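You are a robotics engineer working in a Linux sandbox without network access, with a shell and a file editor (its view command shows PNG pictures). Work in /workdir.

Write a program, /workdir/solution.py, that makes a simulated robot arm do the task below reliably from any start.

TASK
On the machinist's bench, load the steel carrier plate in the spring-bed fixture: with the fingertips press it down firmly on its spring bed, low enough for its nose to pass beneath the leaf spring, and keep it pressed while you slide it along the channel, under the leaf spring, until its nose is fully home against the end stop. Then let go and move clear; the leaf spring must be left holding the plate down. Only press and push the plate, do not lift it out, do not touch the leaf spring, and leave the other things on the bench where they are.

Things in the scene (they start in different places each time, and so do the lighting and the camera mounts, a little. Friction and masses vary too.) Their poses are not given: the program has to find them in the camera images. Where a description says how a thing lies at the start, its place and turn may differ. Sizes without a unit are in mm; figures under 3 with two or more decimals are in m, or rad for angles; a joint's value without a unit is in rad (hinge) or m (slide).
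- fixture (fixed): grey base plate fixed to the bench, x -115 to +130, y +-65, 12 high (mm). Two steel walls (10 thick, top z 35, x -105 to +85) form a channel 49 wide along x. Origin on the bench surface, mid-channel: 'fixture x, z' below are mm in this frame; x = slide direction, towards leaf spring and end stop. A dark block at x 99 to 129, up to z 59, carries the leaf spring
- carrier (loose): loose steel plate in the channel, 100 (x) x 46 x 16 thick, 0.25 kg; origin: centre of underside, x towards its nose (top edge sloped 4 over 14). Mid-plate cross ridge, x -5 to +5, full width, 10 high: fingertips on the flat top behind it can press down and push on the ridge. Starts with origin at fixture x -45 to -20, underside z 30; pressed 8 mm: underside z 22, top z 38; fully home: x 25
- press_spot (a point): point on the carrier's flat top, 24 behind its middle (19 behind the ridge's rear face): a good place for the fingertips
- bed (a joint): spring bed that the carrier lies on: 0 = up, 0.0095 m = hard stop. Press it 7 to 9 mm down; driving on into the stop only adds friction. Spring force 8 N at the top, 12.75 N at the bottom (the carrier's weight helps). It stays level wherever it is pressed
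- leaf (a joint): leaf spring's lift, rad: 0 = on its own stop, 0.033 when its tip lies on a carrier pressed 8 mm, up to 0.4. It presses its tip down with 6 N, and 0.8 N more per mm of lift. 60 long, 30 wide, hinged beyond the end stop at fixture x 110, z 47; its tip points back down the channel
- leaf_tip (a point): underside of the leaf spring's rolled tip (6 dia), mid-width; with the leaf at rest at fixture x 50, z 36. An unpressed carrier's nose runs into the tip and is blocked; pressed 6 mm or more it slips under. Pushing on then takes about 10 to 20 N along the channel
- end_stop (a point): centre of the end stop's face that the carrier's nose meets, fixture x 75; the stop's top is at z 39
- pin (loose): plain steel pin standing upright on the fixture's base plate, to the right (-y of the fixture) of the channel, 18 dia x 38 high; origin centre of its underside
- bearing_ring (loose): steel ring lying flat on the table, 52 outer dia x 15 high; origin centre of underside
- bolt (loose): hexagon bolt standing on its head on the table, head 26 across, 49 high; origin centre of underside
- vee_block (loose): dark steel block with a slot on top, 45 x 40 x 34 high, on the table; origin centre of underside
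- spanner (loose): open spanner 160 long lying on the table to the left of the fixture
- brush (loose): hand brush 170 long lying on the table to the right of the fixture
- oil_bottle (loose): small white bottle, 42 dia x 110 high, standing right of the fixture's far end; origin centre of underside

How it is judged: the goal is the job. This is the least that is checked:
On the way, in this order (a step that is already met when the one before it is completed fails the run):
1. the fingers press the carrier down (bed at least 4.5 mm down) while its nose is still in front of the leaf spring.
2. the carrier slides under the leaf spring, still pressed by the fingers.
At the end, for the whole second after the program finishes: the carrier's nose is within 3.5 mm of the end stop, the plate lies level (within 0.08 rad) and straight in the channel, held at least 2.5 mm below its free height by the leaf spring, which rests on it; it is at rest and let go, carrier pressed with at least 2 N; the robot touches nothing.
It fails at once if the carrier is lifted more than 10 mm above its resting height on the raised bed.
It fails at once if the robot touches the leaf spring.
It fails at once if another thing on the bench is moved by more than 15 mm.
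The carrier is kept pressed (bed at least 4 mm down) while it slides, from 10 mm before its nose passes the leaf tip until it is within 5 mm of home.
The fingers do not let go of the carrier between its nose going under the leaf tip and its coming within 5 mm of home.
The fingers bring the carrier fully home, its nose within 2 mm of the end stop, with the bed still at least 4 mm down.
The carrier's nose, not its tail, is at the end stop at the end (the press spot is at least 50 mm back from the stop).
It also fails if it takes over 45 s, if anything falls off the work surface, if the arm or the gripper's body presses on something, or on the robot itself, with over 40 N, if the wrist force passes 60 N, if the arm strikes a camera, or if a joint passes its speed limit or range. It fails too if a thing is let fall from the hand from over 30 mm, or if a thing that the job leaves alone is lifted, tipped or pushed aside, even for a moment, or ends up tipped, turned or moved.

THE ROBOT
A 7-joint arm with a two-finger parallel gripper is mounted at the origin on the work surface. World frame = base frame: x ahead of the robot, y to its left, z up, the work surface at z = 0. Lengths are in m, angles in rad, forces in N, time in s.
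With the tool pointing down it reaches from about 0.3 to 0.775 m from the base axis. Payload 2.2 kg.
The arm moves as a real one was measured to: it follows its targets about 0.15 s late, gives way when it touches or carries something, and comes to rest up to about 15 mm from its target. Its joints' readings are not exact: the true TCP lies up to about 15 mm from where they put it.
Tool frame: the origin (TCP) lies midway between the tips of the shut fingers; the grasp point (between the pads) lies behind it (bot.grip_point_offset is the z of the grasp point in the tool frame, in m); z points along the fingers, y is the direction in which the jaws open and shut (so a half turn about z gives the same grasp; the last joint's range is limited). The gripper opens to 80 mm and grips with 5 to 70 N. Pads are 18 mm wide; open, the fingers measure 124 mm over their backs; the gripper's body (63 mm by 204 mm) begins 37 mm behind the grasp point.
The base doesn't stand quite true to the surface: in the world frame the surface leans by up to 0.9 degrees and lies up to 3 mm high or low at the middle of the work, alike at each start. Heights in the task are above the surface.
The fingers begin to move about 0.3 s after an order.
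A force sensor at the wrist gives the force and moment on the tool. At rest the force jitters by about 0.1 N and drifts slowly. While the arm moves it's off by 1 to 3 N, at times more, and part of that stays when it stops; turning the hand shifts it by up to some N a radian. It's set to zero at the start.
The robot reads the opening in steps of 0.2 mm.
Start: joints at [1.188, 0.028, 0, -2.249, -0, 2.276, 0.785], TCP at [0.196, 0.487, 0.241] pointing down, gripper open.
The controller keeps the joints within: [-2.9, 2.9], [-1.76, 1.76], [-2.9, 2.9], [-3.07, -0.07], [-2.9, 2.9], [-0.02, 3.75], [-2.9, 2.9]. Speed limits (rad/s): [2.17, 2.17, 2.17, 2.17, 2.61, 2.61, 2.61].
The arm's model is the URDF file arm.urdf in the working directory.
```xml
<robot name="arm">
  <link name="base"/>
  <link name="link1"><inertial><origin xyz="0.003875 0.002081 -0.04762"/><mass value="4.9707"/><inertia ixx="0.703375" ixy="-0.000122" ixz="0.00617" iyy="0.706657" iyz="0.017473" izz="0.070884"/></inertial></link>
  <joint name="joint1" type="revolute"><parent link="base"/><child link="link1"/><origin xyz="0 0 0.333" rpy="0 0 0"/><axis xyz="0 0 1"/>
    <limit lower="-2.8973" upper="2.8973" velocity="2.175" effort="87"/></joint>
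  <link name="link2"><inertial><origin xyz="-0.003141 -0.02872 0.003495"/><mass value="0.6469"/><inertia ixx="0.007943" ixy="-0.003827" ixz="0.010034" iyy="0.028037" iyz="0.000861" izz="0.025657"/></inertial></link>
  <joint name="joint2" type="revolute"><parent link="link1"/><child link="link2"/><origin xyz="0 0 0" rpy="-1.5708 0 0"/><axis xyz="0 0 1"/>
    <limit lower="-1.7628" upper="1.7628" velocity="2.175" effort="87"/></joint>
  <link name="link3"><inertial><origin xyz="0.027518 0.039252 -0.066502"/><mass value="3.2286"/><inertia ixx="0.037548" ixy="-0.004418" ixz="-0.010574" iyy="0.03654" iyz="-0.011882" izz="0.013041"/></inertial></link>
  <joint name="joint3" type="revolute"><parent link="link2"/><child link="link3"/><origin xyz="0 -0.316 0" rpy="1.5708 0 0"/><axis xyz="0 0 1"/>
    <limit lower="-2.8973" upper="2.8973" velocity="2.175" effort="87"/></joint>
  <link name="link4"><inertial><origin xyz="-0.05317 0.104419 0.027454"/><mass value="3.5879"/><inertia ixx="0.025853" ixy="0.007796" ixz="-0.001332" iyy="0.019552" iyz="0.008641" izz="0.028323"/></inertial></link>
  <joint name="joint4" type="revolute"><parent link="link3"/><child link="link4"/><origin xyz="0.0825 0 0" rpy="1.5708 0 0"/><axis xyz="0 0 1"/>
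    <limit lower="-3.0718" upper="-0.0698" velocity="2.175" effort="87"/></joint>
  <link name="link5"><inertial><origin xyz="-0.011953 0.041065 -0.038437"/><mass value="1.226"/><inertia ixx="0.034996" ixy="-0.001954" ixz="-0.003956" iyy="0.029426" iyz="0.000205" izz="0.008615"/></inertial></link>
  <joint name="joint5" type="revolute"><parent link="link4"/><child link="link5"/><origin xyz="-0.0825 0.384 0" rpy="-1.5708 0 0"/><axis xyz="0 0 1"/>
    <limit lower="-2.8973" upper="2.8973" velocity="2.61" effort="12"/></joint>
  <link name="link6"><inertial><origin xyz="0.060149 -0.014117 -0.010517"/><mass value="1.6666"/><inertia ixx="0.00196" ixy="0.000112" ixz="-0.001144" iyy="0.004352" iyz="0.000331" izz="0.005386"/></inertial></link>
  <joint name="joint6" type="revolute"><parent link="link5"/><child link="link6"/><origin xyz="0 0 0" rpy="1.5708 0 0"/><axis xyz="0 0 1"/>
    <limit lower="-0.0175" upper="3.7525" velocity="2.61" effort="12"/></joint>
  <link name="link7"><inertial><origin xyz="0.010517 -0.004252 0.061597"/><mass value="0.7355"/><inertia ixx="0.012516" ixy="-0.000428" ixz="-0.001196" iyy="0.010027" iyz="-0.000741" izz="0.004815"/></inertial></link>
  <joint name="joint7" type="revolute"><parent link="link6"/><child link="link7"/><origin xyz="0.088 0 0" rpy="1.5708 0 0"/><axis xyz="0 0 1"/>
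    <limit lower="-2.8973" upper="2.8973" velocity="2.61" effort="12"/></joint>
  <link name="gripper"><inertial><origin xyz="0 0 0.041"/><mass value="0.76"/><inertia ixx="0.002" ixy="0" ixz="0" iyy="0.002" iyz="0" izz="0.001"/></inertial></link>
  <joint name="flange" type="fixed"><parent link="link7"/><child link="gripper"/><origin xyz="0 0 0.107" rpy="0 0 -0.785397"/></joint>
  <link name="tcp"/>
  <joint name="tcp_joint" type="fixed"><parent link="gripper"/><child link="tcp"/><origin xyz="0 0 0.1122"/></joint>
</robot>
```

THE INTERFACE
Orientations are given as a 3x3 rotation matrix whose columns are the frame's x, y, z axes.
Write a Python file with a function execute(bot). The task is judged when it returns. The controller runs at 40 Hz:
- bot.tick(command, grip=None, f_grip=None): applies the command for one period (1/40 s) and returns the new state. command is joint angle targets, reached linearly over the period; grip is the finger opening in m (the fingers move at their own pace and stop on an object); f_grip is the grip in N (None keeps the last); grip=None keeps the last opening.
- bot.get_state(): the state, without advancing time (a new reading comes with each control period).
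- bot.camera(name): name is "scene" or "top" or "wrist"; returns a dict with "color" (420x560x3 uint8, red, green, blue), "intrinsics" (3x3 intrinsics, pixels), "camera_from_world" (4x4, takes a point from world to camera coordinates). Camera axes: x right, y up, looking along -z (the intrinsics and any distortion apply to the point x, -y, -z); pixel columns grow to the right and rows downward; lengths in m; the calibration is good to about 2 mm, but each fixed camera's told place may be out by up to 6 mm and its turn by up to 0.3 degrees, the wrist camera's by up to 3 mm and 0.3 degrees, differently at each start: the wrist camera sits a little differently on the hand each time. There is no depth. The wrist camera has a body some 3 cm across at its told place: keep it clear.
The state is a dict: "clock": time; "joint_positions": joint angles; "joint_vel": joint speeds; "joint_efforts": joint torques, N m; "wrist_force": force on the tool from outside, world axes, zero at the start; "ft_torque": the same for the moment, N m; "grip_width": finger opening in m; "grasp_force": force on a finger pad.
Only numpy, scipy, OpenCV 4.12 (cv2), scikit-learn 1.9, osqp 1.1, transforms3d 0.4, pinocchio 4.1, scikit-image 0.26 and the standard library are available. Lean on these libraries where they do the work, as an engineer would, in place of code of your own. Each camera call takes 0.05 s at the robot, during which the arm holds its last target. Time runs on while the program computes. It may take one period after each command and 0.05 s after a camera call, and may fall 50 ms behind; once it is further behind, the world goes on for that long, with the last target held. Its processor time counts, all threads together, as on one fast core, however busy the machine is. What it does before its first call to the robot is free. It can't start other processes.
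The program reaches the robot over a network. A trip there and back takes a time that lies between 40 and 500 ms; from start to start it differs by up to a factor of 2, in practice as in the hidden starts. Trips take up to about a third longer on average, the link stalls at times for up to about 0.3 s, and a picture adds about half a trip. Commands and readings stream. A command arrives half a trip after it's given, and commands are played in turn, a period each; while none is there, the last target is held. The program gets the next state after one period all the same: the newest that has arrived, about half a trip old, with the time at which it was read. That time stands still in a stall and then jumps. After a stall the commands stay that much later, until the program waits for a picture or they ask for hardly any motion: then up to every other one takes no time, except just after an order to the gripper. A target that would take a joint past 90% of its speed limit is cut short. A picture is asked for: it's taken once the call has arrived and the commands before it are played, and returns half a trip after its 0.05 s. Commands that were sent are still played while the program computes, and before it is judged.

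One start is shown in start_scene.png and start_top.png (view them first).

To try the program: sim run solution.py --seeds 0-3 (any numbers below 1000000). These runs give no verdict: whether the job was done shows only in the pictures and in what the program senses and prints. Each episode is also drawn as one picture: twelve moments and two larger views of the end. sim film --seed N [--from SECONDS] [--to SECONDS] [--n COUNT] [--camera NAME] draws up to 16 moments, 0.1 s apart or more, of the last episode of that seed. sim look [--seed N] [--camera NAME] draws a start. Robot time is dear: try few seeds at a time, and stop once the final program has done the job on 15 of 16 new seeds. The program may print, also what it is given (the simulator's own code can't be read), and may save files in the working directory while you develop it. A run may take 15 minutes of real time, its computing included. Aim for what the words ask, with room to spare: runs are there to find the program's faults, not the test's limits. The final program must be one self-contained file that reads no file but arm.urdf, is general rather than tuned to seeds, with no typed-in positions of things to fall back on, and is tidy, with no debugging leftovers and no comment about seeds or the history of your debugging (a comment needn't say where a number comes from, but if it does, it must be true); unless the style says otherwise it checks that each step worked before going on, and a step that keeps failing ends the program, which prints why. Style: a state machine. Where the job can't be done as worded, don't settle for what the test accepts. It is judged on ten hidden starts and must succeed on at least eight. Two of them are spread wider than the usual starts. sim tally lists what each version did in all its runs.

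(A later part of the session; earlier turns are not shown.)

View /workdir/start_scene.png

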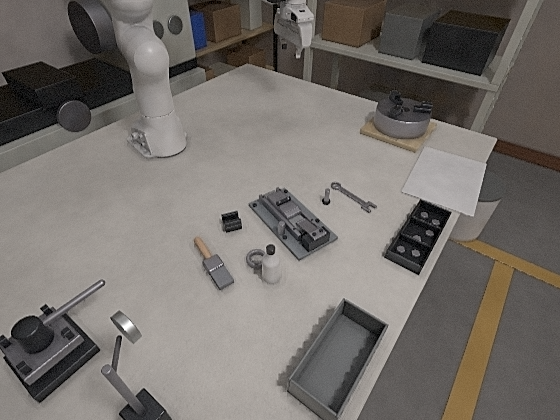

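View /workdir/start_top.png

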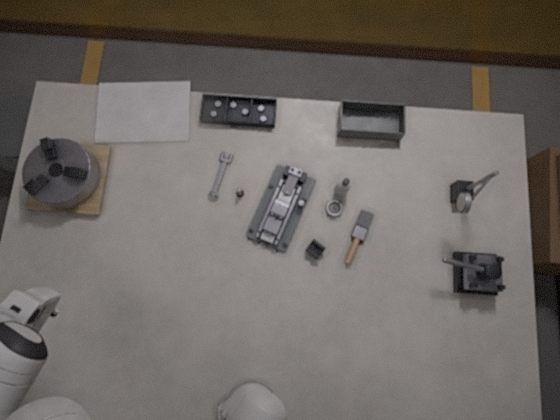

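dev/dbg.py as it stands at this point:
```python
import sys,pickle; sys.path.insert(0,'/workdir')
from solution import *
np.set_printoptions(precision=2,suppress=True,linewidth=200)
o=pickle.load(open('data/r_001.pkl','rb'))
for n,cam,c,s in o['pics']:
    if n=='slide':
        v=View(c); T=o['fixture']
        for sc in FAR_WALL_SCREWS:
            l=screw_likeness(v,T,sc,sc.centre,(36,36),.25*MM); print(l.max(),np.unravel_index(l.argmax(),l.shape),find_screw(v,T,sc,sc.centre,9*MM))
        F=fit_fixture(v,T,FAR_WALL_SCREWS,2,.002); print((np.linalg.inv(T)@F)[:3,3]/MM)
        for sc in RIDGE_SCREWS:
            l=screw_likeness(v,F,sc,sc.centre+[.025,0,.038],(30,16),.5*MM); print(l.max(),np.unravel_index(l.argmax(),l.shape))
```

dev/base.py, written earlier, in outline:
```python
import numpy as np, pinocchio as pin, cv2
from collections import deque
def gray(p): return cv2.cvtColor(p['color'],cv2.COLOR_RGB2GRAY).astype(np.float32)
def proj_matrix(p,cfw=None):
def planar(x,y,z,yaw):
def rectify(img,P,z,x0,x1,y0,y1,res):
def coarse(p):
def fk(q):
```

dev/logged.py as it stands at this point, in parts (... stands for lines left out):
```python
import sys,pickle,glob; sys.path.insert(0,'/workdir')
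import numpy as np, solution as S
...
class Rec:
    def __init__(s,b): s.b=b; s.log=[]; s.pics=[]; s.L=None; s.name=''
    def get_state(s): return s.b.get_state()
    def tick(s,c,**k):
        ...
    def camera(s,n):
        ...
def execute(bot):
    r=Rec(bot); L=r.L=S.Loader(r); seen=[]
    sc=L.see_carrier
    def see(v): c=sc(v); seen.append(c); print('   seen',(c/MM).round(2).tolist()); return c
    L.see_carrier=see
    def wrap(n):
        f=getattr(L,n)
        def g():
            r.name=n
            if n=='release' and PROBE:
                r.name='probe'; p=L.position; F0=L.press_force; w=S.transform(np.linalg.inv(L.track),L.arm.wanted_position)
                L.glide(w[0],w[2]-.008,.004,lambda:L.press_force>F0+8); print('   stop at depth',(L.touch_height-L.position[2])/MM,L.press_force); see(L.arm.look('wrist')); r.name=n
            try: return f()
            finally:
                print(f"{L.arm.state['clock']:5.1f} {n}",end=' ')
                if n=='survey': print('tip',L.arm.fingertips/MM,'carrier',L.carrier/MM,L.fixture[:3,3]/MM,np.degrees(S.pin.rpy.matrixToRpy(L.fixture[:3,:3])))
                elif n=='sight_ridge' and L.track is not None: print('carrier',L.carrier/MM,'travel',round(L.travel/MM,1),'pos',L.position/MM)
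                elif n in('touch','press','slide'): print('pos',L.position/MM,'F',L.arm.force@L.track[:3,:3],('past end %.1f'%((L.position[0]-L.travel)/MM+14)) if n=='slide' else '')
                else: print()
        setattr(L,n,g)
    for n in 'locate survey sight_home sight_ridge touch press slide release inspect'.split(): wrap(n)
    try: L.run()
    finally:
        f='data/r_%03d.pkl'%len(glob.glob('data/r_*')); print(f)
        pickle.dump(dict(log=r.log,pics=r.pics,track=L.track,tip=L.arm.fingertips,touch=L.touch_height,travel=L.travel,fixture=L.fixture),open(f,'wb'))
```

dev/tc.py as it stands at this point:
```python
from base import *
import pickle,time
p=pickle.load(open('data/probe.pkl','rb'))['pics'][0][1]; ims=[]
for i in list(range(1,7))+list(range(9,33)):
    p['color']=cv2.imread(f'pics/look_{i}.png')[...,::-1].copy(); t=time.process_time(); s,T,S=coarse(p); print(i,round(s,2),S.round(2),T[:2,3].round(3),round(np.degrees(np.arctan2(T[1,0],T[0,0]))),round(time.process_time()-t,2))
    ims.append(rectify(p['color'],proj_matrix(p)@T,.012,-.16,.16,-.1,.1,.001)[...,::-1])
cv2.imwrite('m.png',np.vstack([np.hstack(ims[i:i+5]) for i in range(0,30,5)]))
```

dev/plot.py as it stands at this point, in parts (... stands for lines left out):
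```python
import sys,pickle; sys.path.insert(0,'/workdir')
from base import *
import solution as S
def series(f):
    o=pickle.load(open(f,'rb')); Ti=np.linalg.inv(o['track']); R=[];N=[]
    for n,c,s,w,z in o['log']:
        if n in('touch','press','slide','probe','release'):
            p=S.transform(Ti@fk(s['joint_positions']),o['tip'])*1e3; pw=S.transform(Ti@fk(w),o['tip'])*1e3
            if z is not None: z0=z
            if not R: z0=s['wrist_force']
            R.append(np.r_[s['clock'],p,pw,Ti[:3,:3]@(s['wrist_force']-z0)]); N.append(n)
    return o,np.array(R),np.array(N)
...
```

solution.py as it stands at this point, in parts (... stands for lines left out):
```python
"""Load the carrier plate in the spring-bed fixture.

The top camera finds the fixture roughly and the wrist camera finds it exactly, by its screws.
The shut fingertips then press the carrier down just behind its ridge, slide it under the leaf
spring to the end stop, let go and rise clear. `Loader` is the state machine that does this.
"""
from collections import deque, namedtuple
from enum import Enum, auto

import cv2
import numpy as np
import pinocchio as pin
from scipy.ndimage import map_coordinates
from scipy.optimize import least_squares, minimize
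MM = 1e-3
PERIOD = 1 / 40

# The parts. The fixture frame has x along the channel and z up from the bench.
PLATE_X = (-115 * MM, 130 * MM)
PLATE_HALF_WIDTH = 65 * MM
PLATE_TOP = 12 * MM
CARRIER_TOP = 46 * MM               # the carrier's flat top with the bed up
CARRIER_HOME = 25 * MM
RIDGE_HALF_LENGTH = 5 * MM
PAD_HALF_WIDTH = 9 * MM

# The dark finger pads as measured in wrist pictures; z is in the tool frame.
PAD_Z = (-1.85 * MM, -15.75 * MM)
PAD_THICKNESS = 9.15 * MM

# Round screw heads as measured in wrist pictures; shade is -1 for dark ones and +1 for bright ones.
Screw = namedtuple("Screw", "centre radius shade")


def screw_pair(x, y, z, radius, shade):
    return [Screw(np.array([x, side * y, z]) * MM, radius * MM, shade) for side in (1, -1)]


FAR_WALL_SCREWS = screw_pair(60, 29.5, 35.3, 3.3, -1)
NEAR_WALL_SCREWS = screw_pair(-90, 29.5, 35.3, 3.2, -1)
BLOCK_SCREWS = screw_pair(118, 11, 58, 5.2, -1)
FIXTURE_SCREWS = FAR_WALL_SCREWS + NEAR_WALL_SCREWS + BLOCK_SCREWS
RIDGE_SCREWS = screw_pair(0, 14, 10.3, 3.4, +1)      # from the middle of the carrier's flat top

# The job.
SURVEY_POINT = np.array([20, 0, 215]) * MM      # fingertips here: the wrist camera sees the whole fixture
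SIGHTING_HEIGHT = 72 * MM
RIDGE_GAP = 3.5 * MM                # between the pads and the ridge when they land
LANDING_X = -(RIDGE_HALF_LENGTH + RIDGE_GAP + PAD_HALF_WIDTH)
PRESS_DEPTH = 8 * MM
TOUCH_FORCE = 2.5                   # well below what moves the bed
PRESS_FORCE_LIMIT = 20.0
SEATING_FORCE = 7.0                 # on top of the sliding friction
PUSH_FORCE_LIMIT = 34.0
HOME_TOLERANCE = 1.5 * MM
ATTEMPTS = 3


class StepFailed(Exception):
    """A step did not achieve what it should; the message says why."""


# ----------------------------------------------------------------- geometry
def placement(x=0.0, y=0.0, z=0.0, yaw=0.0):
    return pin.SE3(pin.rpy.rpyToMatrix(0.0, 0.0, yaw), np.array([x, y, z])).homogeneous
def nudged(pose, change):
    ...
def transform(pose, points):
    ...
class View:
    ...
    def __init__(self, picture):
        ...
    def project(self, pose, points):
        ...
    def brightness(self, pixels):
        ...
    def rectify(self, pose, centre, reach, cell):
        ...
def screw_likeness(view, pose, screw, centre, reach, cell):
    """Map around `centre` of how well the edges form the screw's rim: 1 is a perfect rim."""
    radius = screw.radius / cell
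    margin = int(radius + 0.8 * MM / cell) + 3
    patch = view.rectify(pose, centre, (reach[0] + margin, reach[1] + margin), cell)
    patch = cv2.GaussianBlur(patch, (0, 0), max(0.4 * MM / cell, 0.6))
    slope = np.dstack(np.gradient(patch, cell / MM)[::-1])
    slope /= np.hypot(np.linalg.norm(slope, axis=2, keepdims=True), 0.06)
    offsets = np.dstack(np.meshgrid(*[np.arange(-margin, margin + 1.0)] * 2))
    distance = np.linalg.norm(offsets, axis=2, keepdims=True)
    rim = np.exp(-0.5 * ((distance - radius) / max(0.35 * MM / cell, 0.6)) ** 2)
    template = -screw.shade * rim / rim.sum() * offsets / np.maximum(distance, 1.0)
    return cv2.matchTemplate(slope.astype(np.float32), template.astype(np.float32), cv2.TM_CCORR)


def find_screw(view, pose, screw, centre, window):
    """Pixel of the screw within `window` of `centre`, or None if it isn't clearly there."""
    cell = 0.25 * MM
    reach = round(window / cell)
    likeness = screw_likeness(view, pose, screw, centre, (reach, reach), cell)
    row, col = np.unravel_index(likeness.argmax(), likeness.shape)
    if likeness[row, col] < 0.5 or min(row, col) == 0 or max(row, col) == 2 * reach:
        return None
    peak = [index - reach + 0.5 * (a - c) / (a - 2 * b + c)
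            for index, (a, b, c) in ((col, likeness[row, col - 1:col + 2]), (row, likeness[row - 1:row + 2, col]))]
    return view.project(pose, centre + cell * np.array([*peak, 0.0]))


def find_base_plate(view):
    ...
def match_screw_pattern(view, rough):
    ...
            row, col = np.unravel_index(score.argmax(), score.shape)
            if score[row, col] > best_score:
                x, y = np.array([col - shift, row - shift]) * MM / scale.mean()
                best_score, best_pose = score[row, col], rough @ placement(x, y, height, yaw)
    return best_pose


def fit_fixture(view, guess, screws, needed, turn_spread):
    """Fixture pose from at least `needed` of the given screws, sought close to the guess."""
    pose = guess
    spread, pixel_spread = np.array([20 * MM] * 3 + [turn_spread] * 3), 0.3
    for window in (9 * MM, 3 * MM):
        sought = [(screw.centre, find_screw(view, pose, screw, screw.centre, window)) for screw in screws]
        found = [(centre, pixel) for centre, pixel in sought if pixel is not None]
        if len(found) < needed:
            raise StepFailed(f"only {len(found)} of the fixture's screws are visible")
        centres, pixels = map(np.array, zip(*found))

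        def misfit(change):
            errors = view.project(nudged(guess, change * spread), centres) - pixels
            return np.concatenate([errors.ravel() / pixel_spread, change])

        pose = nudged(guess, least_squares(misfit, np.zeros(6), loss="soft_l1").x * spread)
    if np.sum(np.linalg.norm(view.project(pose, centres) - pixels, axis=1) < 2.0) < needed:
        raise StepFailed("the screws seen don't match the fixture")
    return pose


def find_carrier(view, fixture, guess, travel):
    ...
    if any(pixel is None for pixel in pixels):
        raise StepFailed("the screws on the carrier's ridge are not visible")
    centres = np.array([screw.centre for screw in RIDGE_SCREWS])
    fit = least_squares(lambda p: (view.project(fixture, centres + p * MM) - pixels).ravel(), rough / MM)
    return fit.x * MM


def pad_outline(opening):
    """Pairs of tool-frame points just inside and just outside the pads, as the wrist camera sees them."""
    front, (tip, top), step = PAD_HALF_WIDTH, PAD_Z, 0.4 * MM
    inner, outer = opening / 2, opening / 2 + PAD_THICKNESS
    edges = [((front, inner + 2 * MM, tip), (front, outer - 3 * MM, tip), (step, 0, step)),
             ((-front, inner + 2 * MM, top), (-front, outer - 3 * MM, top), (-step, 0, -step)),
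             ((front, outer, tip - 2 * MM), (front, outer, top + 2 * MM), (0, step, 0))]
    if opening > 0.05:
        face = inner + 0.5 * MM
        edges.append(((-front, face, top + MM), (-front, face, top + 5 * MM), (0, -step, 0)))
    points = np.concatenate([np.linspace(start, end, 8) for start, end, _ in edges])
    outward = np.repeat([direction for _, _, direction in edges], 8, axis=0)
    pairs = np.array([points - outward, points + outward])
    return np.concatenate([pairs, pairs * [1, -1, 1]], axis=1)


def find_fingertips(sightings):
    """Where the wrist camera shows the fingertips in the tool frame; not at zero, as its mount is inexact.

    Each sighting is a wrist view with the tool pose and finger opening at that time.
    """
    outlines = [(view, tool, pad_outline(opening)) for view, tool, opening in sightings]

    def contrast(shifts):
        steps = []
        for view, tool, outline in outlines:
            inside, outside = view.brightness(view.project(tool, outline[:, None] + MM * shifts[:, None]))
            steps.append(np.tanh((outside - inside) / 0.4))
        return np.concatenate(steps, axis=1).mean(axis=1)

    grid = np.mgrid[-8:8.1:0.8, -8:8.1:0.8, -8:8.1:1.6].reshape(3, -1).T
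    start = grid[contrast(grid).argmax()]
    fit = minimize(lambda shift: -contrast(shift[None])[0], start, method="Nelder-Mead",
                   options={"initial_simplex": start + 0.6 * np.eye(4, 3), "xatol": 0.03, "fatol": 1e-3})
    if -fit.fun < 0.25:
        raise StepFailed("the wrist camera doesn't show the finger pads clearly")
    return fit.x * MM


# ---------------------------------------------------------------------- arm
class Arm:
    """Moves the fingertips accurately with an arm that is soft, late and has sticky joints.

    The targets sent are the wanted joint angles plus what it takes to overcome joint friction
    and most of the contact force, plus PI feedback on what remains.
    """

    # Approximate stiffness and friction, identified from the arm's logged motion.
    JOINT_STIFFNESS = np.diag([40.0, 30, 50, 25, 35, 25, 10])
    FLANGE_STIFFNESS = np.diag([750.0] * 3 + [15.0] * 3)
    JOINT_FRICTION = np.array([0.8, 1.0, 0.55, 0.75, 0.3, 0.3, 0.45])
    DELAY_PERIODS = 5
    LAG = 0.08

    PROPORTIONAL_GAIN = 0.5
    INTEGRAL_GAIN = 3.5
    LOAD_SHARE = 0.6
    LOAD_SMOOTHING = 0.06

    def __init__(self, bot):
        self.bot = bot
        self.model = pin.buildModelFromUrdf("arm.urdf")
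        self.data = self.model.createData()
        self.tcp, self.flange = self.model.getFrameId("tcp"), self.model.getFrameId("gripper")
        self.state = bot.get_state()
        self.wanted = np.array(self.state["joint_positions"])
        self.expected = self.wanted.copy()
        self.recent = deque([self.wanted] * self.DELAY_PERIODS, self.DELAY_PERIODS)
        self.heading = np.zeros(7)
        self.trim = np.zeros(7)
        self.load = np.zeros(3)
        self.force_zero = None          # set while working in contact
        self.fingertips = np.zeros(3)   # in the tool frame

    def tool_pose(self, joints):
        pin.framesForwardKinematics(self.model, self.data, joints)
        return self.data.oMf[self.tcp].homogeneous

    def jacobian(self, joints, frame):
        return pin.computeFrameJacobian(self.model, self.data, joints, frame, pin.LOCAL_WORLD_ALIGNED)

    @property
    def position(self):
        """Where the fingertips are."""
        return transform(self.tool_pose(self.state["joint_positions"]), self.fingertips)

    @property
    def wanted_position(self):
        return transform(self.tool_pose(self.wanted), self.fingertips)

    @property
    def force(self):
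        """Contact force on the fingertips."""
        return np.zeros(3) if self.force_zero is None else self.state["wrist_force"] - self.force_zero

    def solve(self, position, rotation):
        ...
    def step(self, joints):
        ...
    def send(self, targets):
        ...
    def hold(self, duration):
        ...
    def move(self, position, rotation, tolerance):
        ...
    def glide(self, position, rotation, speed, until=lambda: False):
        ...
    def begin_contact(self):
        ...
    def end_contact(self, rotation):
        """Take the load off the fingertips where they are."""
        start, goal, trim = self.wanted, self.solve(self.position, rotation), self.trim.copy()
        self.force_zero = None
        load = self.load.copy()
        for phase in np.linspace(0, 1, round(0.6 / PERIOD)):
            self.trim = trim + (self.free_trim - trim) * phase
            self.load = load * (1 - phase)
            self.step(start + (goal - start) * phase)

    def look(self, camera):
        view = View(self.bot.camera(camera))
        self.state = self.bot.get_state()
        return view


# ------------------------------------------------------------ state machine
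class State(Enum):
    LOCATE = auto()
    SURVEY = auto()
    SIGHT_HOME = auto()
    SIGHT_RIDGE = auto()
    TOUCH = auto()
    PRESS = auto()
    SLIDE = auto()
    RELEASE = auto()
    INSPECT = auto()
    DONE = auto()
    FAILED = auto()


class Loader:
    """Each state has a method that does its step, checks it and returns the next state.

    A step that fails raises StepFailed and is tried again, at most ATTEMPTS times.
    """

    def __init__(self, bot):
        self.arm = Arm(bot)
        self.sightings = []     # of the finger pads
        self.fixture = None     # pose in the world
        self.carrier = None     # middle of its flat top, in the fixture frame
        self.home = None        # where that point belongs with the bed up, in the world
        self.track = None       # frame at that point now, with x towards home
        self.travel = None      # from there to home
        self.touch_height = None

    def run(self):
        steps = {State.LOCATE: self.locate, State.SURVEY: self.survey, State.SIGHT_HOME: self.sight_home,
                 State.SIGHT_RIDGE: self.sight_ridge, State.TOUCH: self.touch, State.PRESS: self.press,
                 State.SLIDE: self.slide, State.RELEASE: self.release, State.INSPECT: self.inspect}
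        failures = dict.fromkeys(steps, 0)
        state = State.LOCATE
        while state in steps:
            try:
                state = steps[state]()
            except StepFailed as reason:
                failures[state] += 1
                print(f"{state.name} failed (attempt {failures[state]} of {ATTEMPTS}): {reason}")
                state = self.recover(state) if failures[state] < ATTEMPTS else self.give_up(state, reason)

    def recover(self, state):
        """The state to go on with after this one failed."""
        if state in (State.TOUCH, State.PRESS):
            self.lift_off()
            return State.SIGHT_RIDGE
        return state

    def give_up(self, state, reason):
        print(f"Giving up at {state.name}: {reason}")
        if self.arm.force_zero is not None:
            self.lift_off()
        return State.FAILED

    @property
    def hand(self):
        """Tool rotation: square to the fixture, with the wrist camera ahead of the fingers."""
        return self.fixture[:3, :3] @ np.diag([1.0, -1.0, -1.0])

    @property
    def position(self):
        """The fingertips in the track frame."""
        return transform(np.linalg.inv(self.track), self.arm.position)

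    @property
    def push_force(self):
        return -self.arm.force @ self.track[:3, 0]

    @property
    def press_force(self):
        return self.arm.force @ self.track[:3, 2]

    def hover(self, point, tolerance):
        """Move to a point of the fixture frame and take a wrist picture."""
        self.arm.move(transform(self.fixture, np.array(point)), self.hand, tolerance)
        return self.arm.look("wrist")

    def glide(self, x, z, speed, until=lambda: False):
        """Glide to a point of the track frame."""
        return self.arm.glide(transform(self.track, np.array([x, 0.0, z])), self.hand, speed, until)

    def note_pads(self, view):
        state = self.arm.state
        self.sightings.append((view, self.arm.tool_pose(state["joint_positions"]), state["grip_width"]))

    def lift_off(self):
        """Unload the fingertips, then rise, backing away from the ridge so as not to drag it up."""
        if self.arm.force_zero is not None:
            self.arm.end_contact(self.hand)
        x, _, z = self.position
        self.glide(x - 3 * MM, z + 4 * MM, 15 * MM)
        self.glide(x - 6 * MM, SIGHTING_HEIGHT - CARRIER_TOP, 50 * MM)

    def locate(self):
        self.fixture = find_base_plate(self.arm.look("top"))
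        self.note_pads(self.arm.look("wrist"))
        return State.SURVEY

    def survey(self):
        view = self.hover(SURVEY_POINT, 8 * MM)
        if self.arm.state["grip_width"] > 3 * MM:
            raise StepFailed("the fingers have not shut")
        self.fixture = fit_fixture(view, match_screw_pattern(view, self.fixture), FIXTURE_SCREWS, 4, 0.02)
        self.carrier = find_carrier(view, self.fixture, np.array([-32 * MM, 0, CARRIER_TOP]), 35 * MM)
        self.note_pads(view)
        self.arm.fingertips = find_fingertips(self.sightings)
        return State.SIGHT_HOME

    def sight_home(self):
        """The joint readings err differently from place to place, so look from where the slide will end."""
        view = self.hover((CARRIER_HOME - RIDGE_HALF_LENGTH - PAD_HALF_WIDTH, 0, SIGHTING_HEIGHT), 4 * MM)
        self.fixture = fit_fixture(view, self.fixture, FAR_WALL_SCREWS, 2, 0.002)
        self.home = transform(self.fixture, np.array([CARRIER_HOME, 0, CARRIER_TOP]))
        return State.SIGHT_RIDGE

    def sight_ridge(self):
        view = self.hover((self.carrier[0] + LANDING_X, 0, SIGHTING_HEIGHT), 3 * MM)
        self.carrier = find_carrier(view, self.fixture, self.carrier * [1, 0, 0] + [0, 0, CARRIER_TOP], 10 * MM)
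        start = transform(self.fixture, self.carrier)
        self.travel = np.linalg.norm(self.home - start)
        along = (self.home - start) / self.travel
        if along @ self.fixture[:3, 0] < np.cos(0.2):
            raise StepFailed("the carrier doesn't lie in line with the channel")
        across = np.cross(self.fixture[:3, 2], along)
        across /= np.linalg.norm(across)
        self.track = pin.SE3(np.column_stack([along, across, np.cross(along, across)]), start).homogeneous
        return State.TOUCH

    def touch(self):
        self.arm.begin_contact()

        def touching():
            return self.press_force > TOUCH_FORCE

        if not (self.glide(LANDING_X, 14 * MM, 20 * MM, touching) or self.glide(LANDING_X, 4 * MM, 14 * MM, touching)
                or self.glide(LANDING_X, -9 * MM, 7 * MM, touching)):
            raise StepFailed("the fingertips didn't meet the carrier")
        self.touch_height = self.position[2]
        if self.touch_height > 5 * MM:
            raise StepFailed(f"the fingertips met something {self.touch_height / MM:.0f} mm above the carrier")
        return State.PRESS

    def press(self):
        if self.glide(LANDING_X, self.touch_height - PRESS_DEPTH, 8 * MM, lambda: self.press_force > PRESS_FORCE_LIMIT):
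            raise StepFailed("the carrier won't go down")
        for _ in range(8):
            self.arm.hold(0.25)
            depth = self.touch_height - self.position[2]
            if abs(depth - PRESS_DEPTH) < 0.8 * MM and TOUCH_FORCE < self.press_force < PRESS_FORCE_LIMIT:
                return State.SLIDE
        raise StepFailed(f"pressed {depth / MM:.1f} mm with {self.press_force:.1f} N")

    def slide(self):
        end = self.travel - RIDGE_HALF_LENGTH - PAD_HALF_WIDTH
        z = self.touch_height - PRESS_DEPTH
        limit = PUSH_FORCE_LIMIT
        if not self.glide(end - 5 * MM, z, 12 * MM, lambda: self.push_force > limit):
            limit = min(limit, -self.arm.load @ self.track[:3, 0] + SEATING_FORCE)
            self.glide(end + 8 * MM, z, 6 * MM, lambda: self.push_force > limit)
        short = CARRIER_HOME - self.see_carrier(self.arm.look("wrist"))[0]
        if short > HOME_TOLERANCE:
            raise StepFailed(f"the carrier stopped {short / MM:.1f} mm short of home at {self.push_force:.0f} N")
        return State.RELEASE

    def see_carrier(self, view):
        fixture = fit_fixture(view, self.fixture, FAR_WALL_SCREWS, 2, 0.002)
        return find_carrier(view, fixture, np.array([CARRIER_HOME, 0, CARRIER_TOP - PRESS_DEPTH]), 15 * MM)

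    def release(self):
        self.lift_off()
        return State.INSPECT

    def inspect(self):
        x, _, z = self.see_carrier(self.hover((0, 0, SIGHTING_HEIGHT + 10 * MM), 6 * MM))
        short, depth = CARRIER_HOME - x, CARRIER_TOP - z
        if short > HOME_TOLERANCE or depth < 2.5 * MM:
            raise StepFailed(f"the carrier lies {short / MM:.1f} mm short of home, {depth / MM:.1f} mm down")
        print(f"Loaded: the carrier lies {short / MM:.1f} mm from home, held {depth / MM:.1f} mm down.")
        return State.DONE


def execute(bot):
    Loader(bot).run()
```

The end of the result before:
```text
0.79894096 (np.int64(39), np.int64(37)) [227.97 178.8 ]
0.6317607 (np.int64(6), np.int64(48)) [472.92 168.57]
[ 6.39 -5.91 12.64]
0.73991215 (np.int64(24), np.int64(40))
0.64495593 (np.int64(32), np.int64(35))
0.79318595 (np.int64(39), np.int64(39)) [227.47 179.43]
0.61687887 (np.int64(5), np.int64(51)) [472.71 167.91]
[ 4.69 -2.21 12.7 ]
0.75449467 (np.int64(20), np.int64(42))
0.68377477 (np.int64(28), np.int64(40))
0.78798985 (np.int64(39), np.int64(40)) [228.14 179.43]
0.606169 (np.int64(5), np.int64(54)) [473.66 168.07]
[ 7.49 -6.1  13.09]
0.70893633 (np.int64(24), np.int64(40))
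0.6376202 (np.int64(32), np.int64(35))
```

```bash
cd /workdir; cat >> dev/dbg.py <<'E'
ims=[]
for f in('data/r_000.pkl','data/r_001.pkl'):
  o=pickle.load(open(f,'rb'))
  for nm in('sight_home','slide'):
    c=[p for p in o['pics'] if p[0]==nm][0][2]; v=View(c); T=o['fixture']; row=[]
    for sc,off in [(s,0) for s in FAR_WALL_SCREWS]+[(s,np.array([.025,0,.038])) for s in RIDGE_SCREWS]:
        print(nm,np.array([screw_likeness(v,T,sc._replace(radius=r*MM),sc.centre+off,(12,12),.25*MM).max() for r in np.arange(2.9,4.1,.1)]))
        row.append(cv2.normalize(np.exp(v.rectify(T,sc.centre+off,(120,120),.1*MM)),None,0,255,cv2.NORM_MINMAX))
    ims.append(np.hstack(row))
cv2.imwrite('m.png',np.vstack(ims))
E
python dev/dbg.py | tail -16
```

View /workdir/m.png

```text
sight_home [0.71 0.79 0.86 0.9  0.92 0.93 0.91 0.88 0.84 0.77 0.69 0.59]
sight_home [0.66 0.74 0.82 0.88 0.92 0.94 0.95 0.95 0.94 0.91 0.87 0.82]
sight_home [0.34 0.35 0.35 0.36 0.36 0.35 0.35 0.35 0.35 0.35 0.36 0.36]
sight_home [0.28 0.29 0.3  0.31 0.32 0.35 0.38 0.41 0.43 0.45 0.46 0.47]
slide [0.57 0.66 0.75 0.82 0.86 0.89 0.9  0.88 0.85 0.8  0.72 0.63]
slide [0.61 0.61 0.61 0.7  0.78 0.84 0.88 0.9  0.89 0.87 0.83 0.77]
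slide [0.82 0.87 0.9  0.92 0.93 0.93 0.92 0.9  0.86 0.81 0.75 0.67]
slide [0.64 0.66 0.7  0.76 0.81 0.84 0.86 0.86 0.85 0.83 0.8  0.75]
sight_home [0.63 0.74 0.82 0.88 0.91 0.93 0.93 0.91 0.88 0.83 0.76 0.67]
sight_home [0.56 0.57 0.68 0.77 0.84 0.89 0.92 0.92 0.92 0.89 0.86 0.8 ]
sight_home [0.44 0.43 0.41 0.4  0.42 0.43 0.44 0.44 0.44 0.42 0.39 0.36]
sight_home [0.31 0.32 0.34 0.36 0.38 0.39 0.39 0.39 0.39 0.38 0.36 0.33]
slide [0.46 0.49 0.61 0.72 0.8  0.85 0.87 0.86 0.83 0.78 0.7  0.61]
slide [0.55 0.54 0.52 0.51 0.62 0.72 0.79 0.84 0.86 0.87 0.86 0.82]
slide [0.82 0.87 0.91 0.92 0.92 0.92 0.91 0.89 0.85 0.8  0.74 0.68]
slide [0.77 0.84 0.88 0.91 0.92 0.92 0.9  0.87 0.82 0.75 0.67 0.58]
[ WARN:0@0.649] global loadsave.cpp:1063 imwrite_ Unsupported depth image for selected encoder is fallbacked to CV_8U.
```

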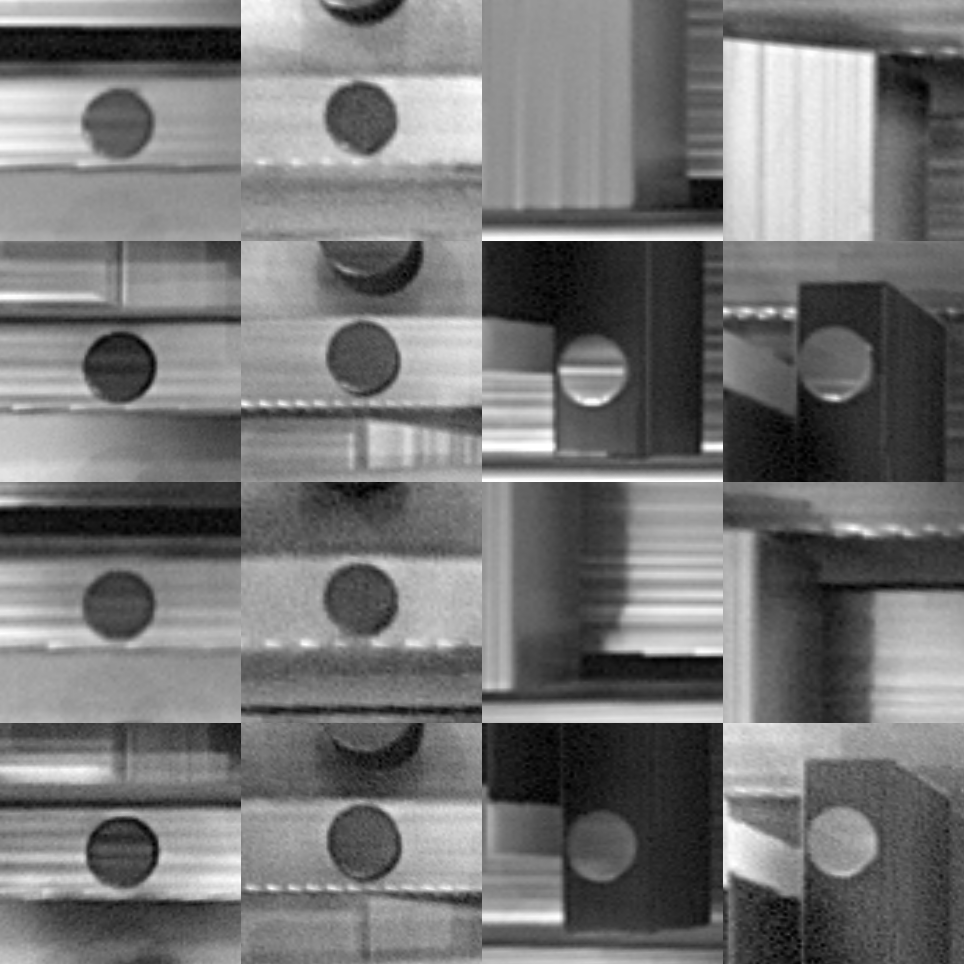

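```bash
cd /workdir; python - <<'E'
s=open('solution.py').read()
def rep(a,b):
    global s
    assert s.count(a)==1,(a,s.count(a)); s=s.replace(a,b)
def between(a,b,new):
    global s
    i=s.index(a); j=s.index(b,i); s=s[:i]+new+s[j:]
rep("screw_pair(60, 29.5, 35.3, 3.3, -1)","screw_pair(60, 29.5, 35.5, 3.5, -1)")
rep("screw_pair(-90, 29.5, 35.3, 3.2, -1)","screw_pair(-90, 29.5, 35.5, 3.3, -1)")
rep("screw_pair(0, 14, 10.3, 3.4, +1)      #","screw_pair(0, 14, 11, 3.4, +1)      #")
rep("max(0.35 * MM / cell, 0.6)","max(0.4 * MM / cell, 0.6)")
rep("likeness[row, col] < 0.5","likeness[row, col] < 0.55")
rep("RIDGE_HALF_LENGTH = 5 * MM\n","CARRIER_HALF_LENGTH = 50 * MM\nRIDGE_HALF_LENGTH = 5 * MM\nRIDGE_HEIGHT = 10 * MM\nLEAF_TIP_X = 50 * MM\n")
between("# The job.","class StepFailed",'''# The job. Lengths along x are from the middle of the carrier to the middle of the fingertips.
PUSHING_X = -(RIDGE_HALF_LENGTH + PAD_HALF_WIDTH)
LANDING_X = PUSHING_X - 3.5 * MM
SURVEY_POINT = np.array([18, 0, 230]) * MM      # from here the wrist camera sees the whole fixture
SIGHTING_HEIGHT = 72 * MM
PRESS_DEPTH = 8 * MM
DEPTH_UNDER_LEAF = 8.8 * MM         # the leaf alone holds it about 7.5 mm down; the fingers must still bear on it
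SLIDE_SPEED = 9 * MM
TOUCH_FORCE = 2.3                   # below what moves the bed
PRESS_FORCE_LIMIT = 20.0
SEATING_FORCE = 8.0                 # on top of the sliding friction
PUSH_FORCE_LIMIT = 32.0
HOME_TOLERANCE = 1.2 * MM
VIEW_SHIFTS = np.array([[0, 0, 0], [6, 10, 8], [-6, -10, 16]]) * MM     # a new viewpoint for each attempt
ATTEMPTS = len(VIEW_SHIFTS)


''')
between("def fit_fixture","def pad_outline",'''def fit_fixture(view, guess):
    """Full fixture pose from the screws found close to where the guess puts them."""
    pose, needed = guess, 4
    spread, pixel_spread = np.array([20 * MM] * 3 + [0.015] * 3), 0.3
    for window in (4 * MM, 2 * MM):
        sought = [(screw.centre, find_screw(view, pose, screw, screw.centre, window)) for screw in FIXTURE_SCREWS]
        found = [(centre, pixel) for centre, pixel in sought if pixel is not None]
        if len(found) < needed:
            raise StepFailed(f"only {len(found)} of the fixture's screws are visible")
        centres, pixels = map(np.array, zip(*found))

        def misfit(change):
            errors = view.project(nudged(guess, change * spread), centres) - pixels
            return np.concatenate([errors.ravel() / pixel_spread, change])

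        pose = nudged(guess, least_squares(misfit, np.zeros(6), loss="soft_l1").x * spread)
    if np.sum(np.linalg.norm(view.project(pose, centres) - pixels, axis=1) < 1.5) < needed:
        raise StepFailed("the screws seen don't match the fixture")
    return pose


def find_pair(view, fixture, screws, guess, window):
    """Origin, in the fixture frame, of the part that bears two screws; sought within `window` of the guess."""
    cell = 0.5 * MM
    reach = round(window / cell), round(12 * MM / cell)
    maps = [cv2.dilate(screw_likeness(view, fixture, screw, guess + screw.centre, reach, cell), np.ones((3, 7)))
            for screw in screws]
    row, col = np.unravel_index((np.minimum(*maps) + sum(maps)).argmax(), maps[0].shape)
    rough = guess + cell * np.array([col - reach[0], row - reach[1], 0])
    pixels = [find_screw(view, fixture, screw, rough + screw.centre, 3.5 * MM) for screw in screws]
    if any(pixel is None for pixel in pixels):
        raise StepFailed(f"the screws on the {'ridge' if screws is RIDGE_SCREWS else 'walls'} are not visible")
    centres = np.array([screw.centre for screw in screws])
    return MM * least_squares(lambda p: (view.project(fixture, centres + p * MM) - pixels).ravel(), rough / MM).x


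def find_carrier(view, fixture, x, depth, window):
    """Middle of the carrier's flat top in the fixture frame, sought around `x`."""
    return find_pair(view, fixture, RIDGE_SCREWS, np.array([x, 0, CARRIER_TOP - depth]), window)


def refit_far_end(view, fixture):
    """The fixture pose shifted to match a close view of its far end."""
    return fixture @ placement(*find_pair(view, fixture, FAR_WALL_SCREWS, np.zeros(3), 12 * MM))


''')
rep("PROPORTIONAL_GAIN = 0.5\n    INTEGRAL_GAIN = 3.5","PROPORTIONAL_GAIN = 0.4\n    INTEGRAL_GAIN = 3.0")
rep("        self.load = np.zeros(3)\n","        self.free_trim = np.zeros(7)\n        self.load = np.zeros(3)\n")
rep("        load = self.load.copy()\n",""); rep("            self.load = load * (1 - phase)\n","")
s=s[:s.index("class State(Enum)")]+'''class State(Enum):
    LOCATE = auto()
    SURVEY = auto()
    SIGHT_HOME = auto()
    SIGHT_RIDGE = auto()
    TOUCH = auto()
    PRESS = auto()
    SLIDE = auto()
    SEAT = auto()
    RELEASE = auto()
    INSPECT = auto()
    DONE = auto()
    FAILED = auto()


class Loader:
    """Each state has a method that does its step, checks it and returns the next state.

    A step that fails raises StepFailed and is tried again, at most ATTEMPTS times in all.
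    """

    def __init__(self, bot):
        self.arm = Arm(bot)
        self.state = State.LOCATE
        self.failures = Counter()
        self.sightings = []         # of the finger pads
        self.fixture = None         # pose in the world
        self.carrier = None         # middle of its flat top, in the fixture frame
        self.home = None            # where that point is in the world at home, with the bed up
        self.track = None           # frame at that point's starting place, with x towards home
        self.travel = None          # from there to home
        self.touch_height = None    # of the unpressed carrier, in the track frame

    def run(self):
        steps = {State.LOCATE: self.locate, State.SURVEY: self.survey, State.SIGHT_HOME: self.sight_home,
                 State.SIGHT_RIDGE: self.sight_ridge, State.TOUCH: self.touch, State.PRESS: self.press,
                 State.SLIDE: self.slide, State.SEAT: self.seat, State.RELEASE: self.release,
                 State.INSPECT: self.inspect}
        while self.state in steps:
            try:
                self.state = steps[self.state]()
            except StepFailed as reason:
                self.state = self.after_failure(reason)

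    def after_failure(self, reason):
        """Report the failure, get into a safe position and return the state to go on with."""
        self.failures[self.state] += 1
        print(f"{self.state.name} failed (attempt {self.failures[self.state]} of {ATTEMPTS}): {reason}")
        if self.failures[self.state] == ATTEMPTS:
            print(f"Giving up: {reason}")
            if self.arm.in_contact:
                self.lift_off()
            return State.FAILED
        if self.state in (State.TOUCH, State.PRESS):
            self.lift_off()
            return State.SIGHT_RIDGE
        if self.state in (State.SLIDE, State.SEAT):
            self.ease_push()
        return self.state

    # States

    def locate(self):
        self.fixture = find_base_plate(self.arm.look("top"))
        self.note_pads(self.arm.look("wrist"))
        return State.SURVEY

    def survey(self):
        view = self.look_from(SURVEY_POINT, 8 * MM)
        if self.arm.state["grip_width"] > 3 * MM:
            raise StepFailed("the fingers have not shut")
        self.note_pads(view)
        self.fixture = fit_fixture(view, match_screw_pattern(view, self.fixture))
        self.carrier = find_carrier(view, self.fixture, np.mean(CARRIER_START), 0, 35 * MM)
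        self.arm.fingertips = find_fingertips(self.sightings)
        return State.SIGHT_HOME

    def sight_home(self):
        """The joint readings err differently from place to place, so look from where the slide will end."""
        view = self.look_from((CARRIER_HOME + PUSHING_X, 0, SIGHTING_HEIGHT), 4 * MM)
        self.fixture = refit_far_end(view, self.fixture)
        self.home = transform(self.fixture, np.array([CARRIER_HOME, 0, CARRIER_TOP]))
        return State.SIGHT_RIDGE

    def sight_ridge(self):
        """Look from where the slide will start, and lay the track from there to home."""
        view = self.look_from((self.carrier[0] + LANDING_X, 0, SIGHTING_HEIGHT), 4 * MM)
        self.carrier = find_carrier(view, self.fixture, self.carrier[0], 0, 12 * MM)
        start = transform(self.fixture, self.carrier)
        self.travel = np.linalg.norm(self.home - start)
        along = (self.home - start) / self.travel
        if along @ self.fixture[:3, 0] < np.cos(0.2):
            raise StepFailed("the carrier doesn't lie in line with the channel")
        across = np.cross(self.fixture[:3, 2], along)
        across /= np.linalg.norm(across)
        self.track = pin.SE3(np.column_stack([along, across, np.cross(along, across)]), start).homogeneous
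        return State.TOUCH

    def touch(self):
        """Come down just behind the ridge, slowing on the way, until the carrier's top is felt."""
        self.arm.begin_contact()
        stages = ((RIDGE_HEIGHT + 6 * MM, 16 * MM), (5 * MM, 11 * MM), (-9 * MM, 7 * MM))
        if not any(self.glide(LANDING_X, z, speed, lambda: self.press_force > TOUCH_FORCE) for z, speed in stages):
            raise StepFailed("the fingertips didn't meet the carrier")
        self.touch_height = self.position[2]
        if abs(self.touch_height) > 4 * MM:
            raise StepFailed(f"the fingertips met something {self.touch_height / MM:+.0f} mm from the carrier's top")
        return State.PRESS

    def press(self):
        z = self.touch_height - PRESS_DEPTH
        if self.glide(LANDING_X, z, 7 * MM, lambda: self.press_force > PRESS_FORCE_LIMIT):
            raise StepFailed("the carrier won't go down")
        for _ in range(8):
            self.arm.hold(0.25)
            if abs(self.depth - PRESS_DEPTH) < 0.8 * MM and TOUCH_FORCE < self.press_force < PRESS_FORCE_LIMIT:
                return State.SLIDE
        raise StepFailed(f"pressed {self.depth / MM:.1f} mm with {self.press_force:.1f} N")

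    def slide(self):
        """Slide the pressed carrier under the leaf spring, to a little short of home."""
        nose_at_leaf = self.end_x - (CARRIER_HOME + CARRIER_HALF_LENGTH - LEAF_TIP_X)
        for x in (nose_at_leaf, self.end_x - 4 * MM):
            if self.push_to(x, lambda: self.push_force > PUSH_FORCE_LIMIT or self.depth < LEAST_DEPTH):
                raise StepFailed(f"stopped {(self.end_x - self.position[0]) / MM:.0f} mm short of home, "
                                 f"{self.depth / MM:.1f} mm down, pushing with {self.push_force:.0f} N")
        return State.SEAT

    def seat(self):
        """Push on until the end stop is felt, and make sure that it is the end stop."""
        extra = SEATING_FORCE * (1 + self.failures[State.SEAT])
        limit = min(self.push_force + extra, PUSH_FORCE_LIMIT)
        felt = self.push_to(self.end_x + 10 * MM, lambda: self.push_force > limit)
        if not felt or abs(self.end_x - self.position[0]) > HOME_TOLERANCE:
            self.check_loaded(self.arm.look("wrist"))
        return State.RELEASE

    def release(self):
        self.lift_off()
        if np.linalg.norm(self.position[2]) < RIDGE_HEIGHT:
            raise StepFailed("the fingertips have not come clear of the ridge")
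        return State.INSPECT

    def inspect(self):
        short, depth = self.check_loaded(self.look_from((5 * MM, 0, SIGHTING_HEIGHT + 25 * MM), 6 * MM))
        print(f"Loaded: the carrier lies {abs(short) / MM:.1f} mm from home, held {depth / MM:.1f} mm down.")
        return State.DONE

    # What the states share

    @property
    def hand(self):
        """Tool rotation: square to the fixture, with the wrist camera ahead of the fingers."""
        return self.fixture[:3, :3] @ np.diag([1.0, -1.0, -1.0])

    @property
    def position(self):
        """The fingertips in the track frame."""
        return transform(np.linalg.inv(self.track), self.arm.position)

    @property
    def end_x(self):
        """The fingertips' x in the track frame with the carrier pushed home."""
        return self.travel + PUSHING_X

    @property
    def depth(self):
        return self.touch_height - self.position[2]

    @property
    def push_force(self):
        return -self.arm.force @ self.track[:3, 0]

    @property
    def press_force(self):
        return self.arm.force @ self.track[:3, 2]

    def look_from(self, point, tolerance):
        """Move the fingertips to a point of the fixture frame and take a wrist picture."""
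        point = point + VIEW_SHIFTS[self.failures[self.state]]
        self.arm.move(transform(self.fixture, point), self.hand, tolerance)
        return self.arm.look("wrist")

    def note_pads(self, view):
        reading = self.arm.state
        self.sightings.append((view, self.arm.tool_pose(reading["joint_positions"]), reading["grip_width"]))

    def check_loaded(self, view):
        """How far from home and how far down the picture shows the carrier; fails if it isn't loaded."""
        x, _, z = find_carrier(view, refit_far_end(view, self.fixture), CARRIER_HOME, PRESS_DEPTH, 15 * MM)
        short, depth = CARRIER_HOME - x, CARRIER_TOP - z
        if short > HOME_TOLERANCE or depth < 4 * MM:
            raise StepFailed(f"the carrier lies {short / MM:.1f} mm short of home, {depth / MM:.1f} mm down")
        return short, depth

    def glide(self, x, z, speed, until=lambda: False):
        """Glide to a point of the track frame; true if stopped by `until`."""
        return self.arm.glide(transform(self.track, np.array([x, 0.0, z])), self.hand, speed, until)

    def push_to(self, x, until):
        """Push forward at pressing depth to x, unless already past it; true if stopped by `until`."""
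        return x > self.position[0] and self.glide(x, self.touch_height - DEPTH_UNDER_LEAF, SLIDE_SPEED, until)

    def ease_push(self):
        """Stop pushing on, but stay down on the carrier and against its ridge."""
        self.glide(self.position[0] - 2 * MM, self.touch_height - DEPTH_UNDER_LEAF, 2 * SLIDE_SPEED)
        for _ in range(8):
            self.arm.hold(0.25)
            if self.push_force < PUSH_FORCE_LIMIT / 2 and self.depth > LEAST_DEPTH:
                break

    def lift_off(self):
        """Unload the fingertips, then rise, backing away from the ridge so as not to drag it up."""
        if self.arm.in_contact:
            self.arm.end_contact(self.hand)
        x, _, z = self.position
        self.glide(x - 3 * MM, z + 4 * MM, 15 * MM)
        self.glide(x - 6 * MM, SIGHTING_HEIGHT - CARRIER_TOP, 50 * MM)
        self.arm.hold(0.25)


def execute(bot):
    Loader(bot).run()
'''
rep("np.linalg.norm(self.position[2]) <","self.position[2] <")
rep("import deque,","import Counter, deque,")
rep("CARRIER_HOME = 25","CARRIER_START = (-45 * MM, -20 * MM)\nCARRIER_HOME = 25")
rep("SLIDE_SPEED = 9","LEAST_DEPTH = 6 * MM\nSLIDE_SPEED = 9")
rep('''    @property
    def force(self):
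        """Contact force on the fingertips."""
        return np.zeros(3) if self.force_zero is None else self.state["wrist_force"] - self.force_zero
''','''    @property
    def in_contact(self):
        return self.force_zero is not None

    @property
    def force(self):
        """Contact force on the fingertips."""
        return self.state["wrist_force"] - self.force_zero if self.in_contact else np.zeros(3)
''')
open('solution.py','w').write(s)

s=open('dev/logged.py').read()
between("    sc=L.see_carrier","    def wrap",'''    def see(v): print('   seen',(S.find_carrier(v,S.refit_far_end(v,L.fixture),.025,.008,.015)/MM).round(2).tolist())
''')
rep("r.name='probe'; p=L.position;","see(L.arm.look('wrist')); r.name='probe'; L.ease_push(); p=L.position;")
rep("'press','slide'):","'press','slide','seat'):"); rep("if n=='slide' else","if n=='seat' else"); rep("slide release","slide seat release")
open('dev/logged.py','w').write(s)
E
sed -i "s/'slide','probe'/'slide','seat','probe'/" dev/plot.py
cat > dev/re.py <<'E'
E
rm dev/re.py; cat > dev/replay.py <<'E'
import sys,pickle,glob; sys.path.insert(0,'/workdir')
from solution import *
from base import fk
np.set_printoptions(precision=2,suppress=True,linewidth=200)
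for f in sys.argv[1:]:
    o=pickle.load(open(f,'rb')); print(f); Sg=[]
    for n,cam,c,s in o['pics']:
        v=View(c)
        if cam=='top': T=find_base_plate(v); continue
        if n in('locate','survey'): Sg.append((v,fk(s['joint_positions']),s['grip_width']))
        if n=='survey':
            T=fit_fixture(v,match_screw_pattern(v,T)); C=find_carrier(v,T,-.032,0,.035); tip=find_fingertips(Sg)
            print(' ',n,C/MM,'tip',tip/MM,[round(float(screw_likeness(v,T,s,s.centre,(2,2),.25*MM).max()),2) for s in FIXTURE_SCREWS])
        if n=='sight_home': T=refit_far_end(v,T)
        if n=='sight_ridge':
            C=find_carrier(v,T,C[0],0,.012); tp=transform(o['track'],np.array([0,0,o['touch']])); print(' ',n,C/MM,'touch',(transform(np.linalg.inv(T),tp)[2]-C[2])/MM)
        if n in('slide','seat','probe','release','inspect'):
            F=refit_far_end(v,T); C=find_carrier(v,F,.025,.008,.015); print(' ',n,C/MM,'finger-carrier',(transform(np.linalg.inv(F)@fk(s['joint_positions']),tip)-C)/MM,[round(float(screw_likeness(v,F,s,s.centre+(C if s.shade>0 else 0),(4,4),.25*MM).max()),2) for s in FAR_WALL_SCREWS+RIDGE_SCREWS])
E
python dev/replay.py data/r_00[01].pkl
cat > dev/tp.py <<'E'
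import sys,pickle,glob; sys.path.insert(0,'/workdir')
from solution import *
from base import fk
n,c,s=pickle.load(open('data/probe.pkl','rb'))['pics'][2]; T=fk(s['joint_positions']); ims=[]
for i in range(33,57):
    c['color']=cv2.imread(f'pics/look_{i}.png')[...,::-1].copy(); v=View(c); tip=find_fingertips([(v,T,.0806)]); print((tip/MM).round(1),end=' ')
    im=c['color'][...,::-1].copy()
    for p in np.rint(v.project(T,pad_outline(.0806).mean(0)+tip)).astype(int): im[min(p[1],419),p[0]]=(0,0,255)
    ims.append(im[290:420,100:560])
cv2.imwrite('m.png',np.vstack([np.hstack(ims[i:i+4]) for i in range(0,24,4)]))
E
python dev/tp.py
```

View /workdir/m.png

```text
data/r_000.pkl
  survey [-25.06   0.3   44.41] tip [-2.3   2.14 -2.97] [0.91, 0.91, 0.91, 0.95, 0.93, 0.93]
  sight_ridge [-24.63   2.21  45.81] touch 1.6408795693251543
  slide [25.16  0.68 38.1 ] finger-carrier [-14.32  -0.36   1.95] [0.85, 0.85, 0.89, 0.83]
  probe [25.24  0.44 35.92] finger-carrier [-14.3   -0.34   1.94] [0.85, 0.85, 0.89, 0.84]
  inspect [25.07  0.6  37.57] finger-carrier [-28.05  -2.56  45.03] [0.89, 0.89, 0.91, 0.88]
data/r_001.pkl
  survey [-36.69   0.68  45.85] tip [-2.72 -0.9  -1.68] [0.85, 0.9, 0.83, 0.94, 0.87, 0.88]
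  sight_ridge [-36.54   2.72  45.9 ] touch 0.24144424980824392
  slide [25.39 -0.24 37.56] finger-carrier [-15.45   0.21   0.77] [0.82, 0.79, 0.89, 0.87]
  slide [25.4  -0.32 37.3 ] finger-carrier [-15.28   0.26   1.08] [0.83, 0.78, 0.89, 0.88]
  slide [25.44 -0.28 37.39] finger-carrier [-15.23   0.18   0.97] [0.84, 0.74, 0.89, 0.88]
[-2.7 -1.  -1.8] [-3.  1. -2.] [-1.1  0.9 -2.9] [-0.2  0.9  0.4] [ 0.8  1.2 -0.7] [-0.7  1.9 -4.1] [-0.3  0.2 -3. ] [-2.1 -0.5 -2. ] [-0.7  1.9 -3.4] [-3.3 -1.   0. ] [-3.2  1.5 -1.4] [ 0.3  0.8 -3.7] [-0.7  2.2 -3.8] [-2.   1.5 -2.9] [-0.6 -1.8 -3.3] [-2.3  0.2 -3.6] [ 0.8 -0.3 -3.9] [-2.6  1.2 -4. ] [-2.3 -1.  -1.4] [-0.8  0.8 -3.2] [-0.4  0.7 -1.9] [-2.5  1.2 -0.9] [-1.6  0.7 -4.3] [ 1.5 -1.4 -1.3]
```

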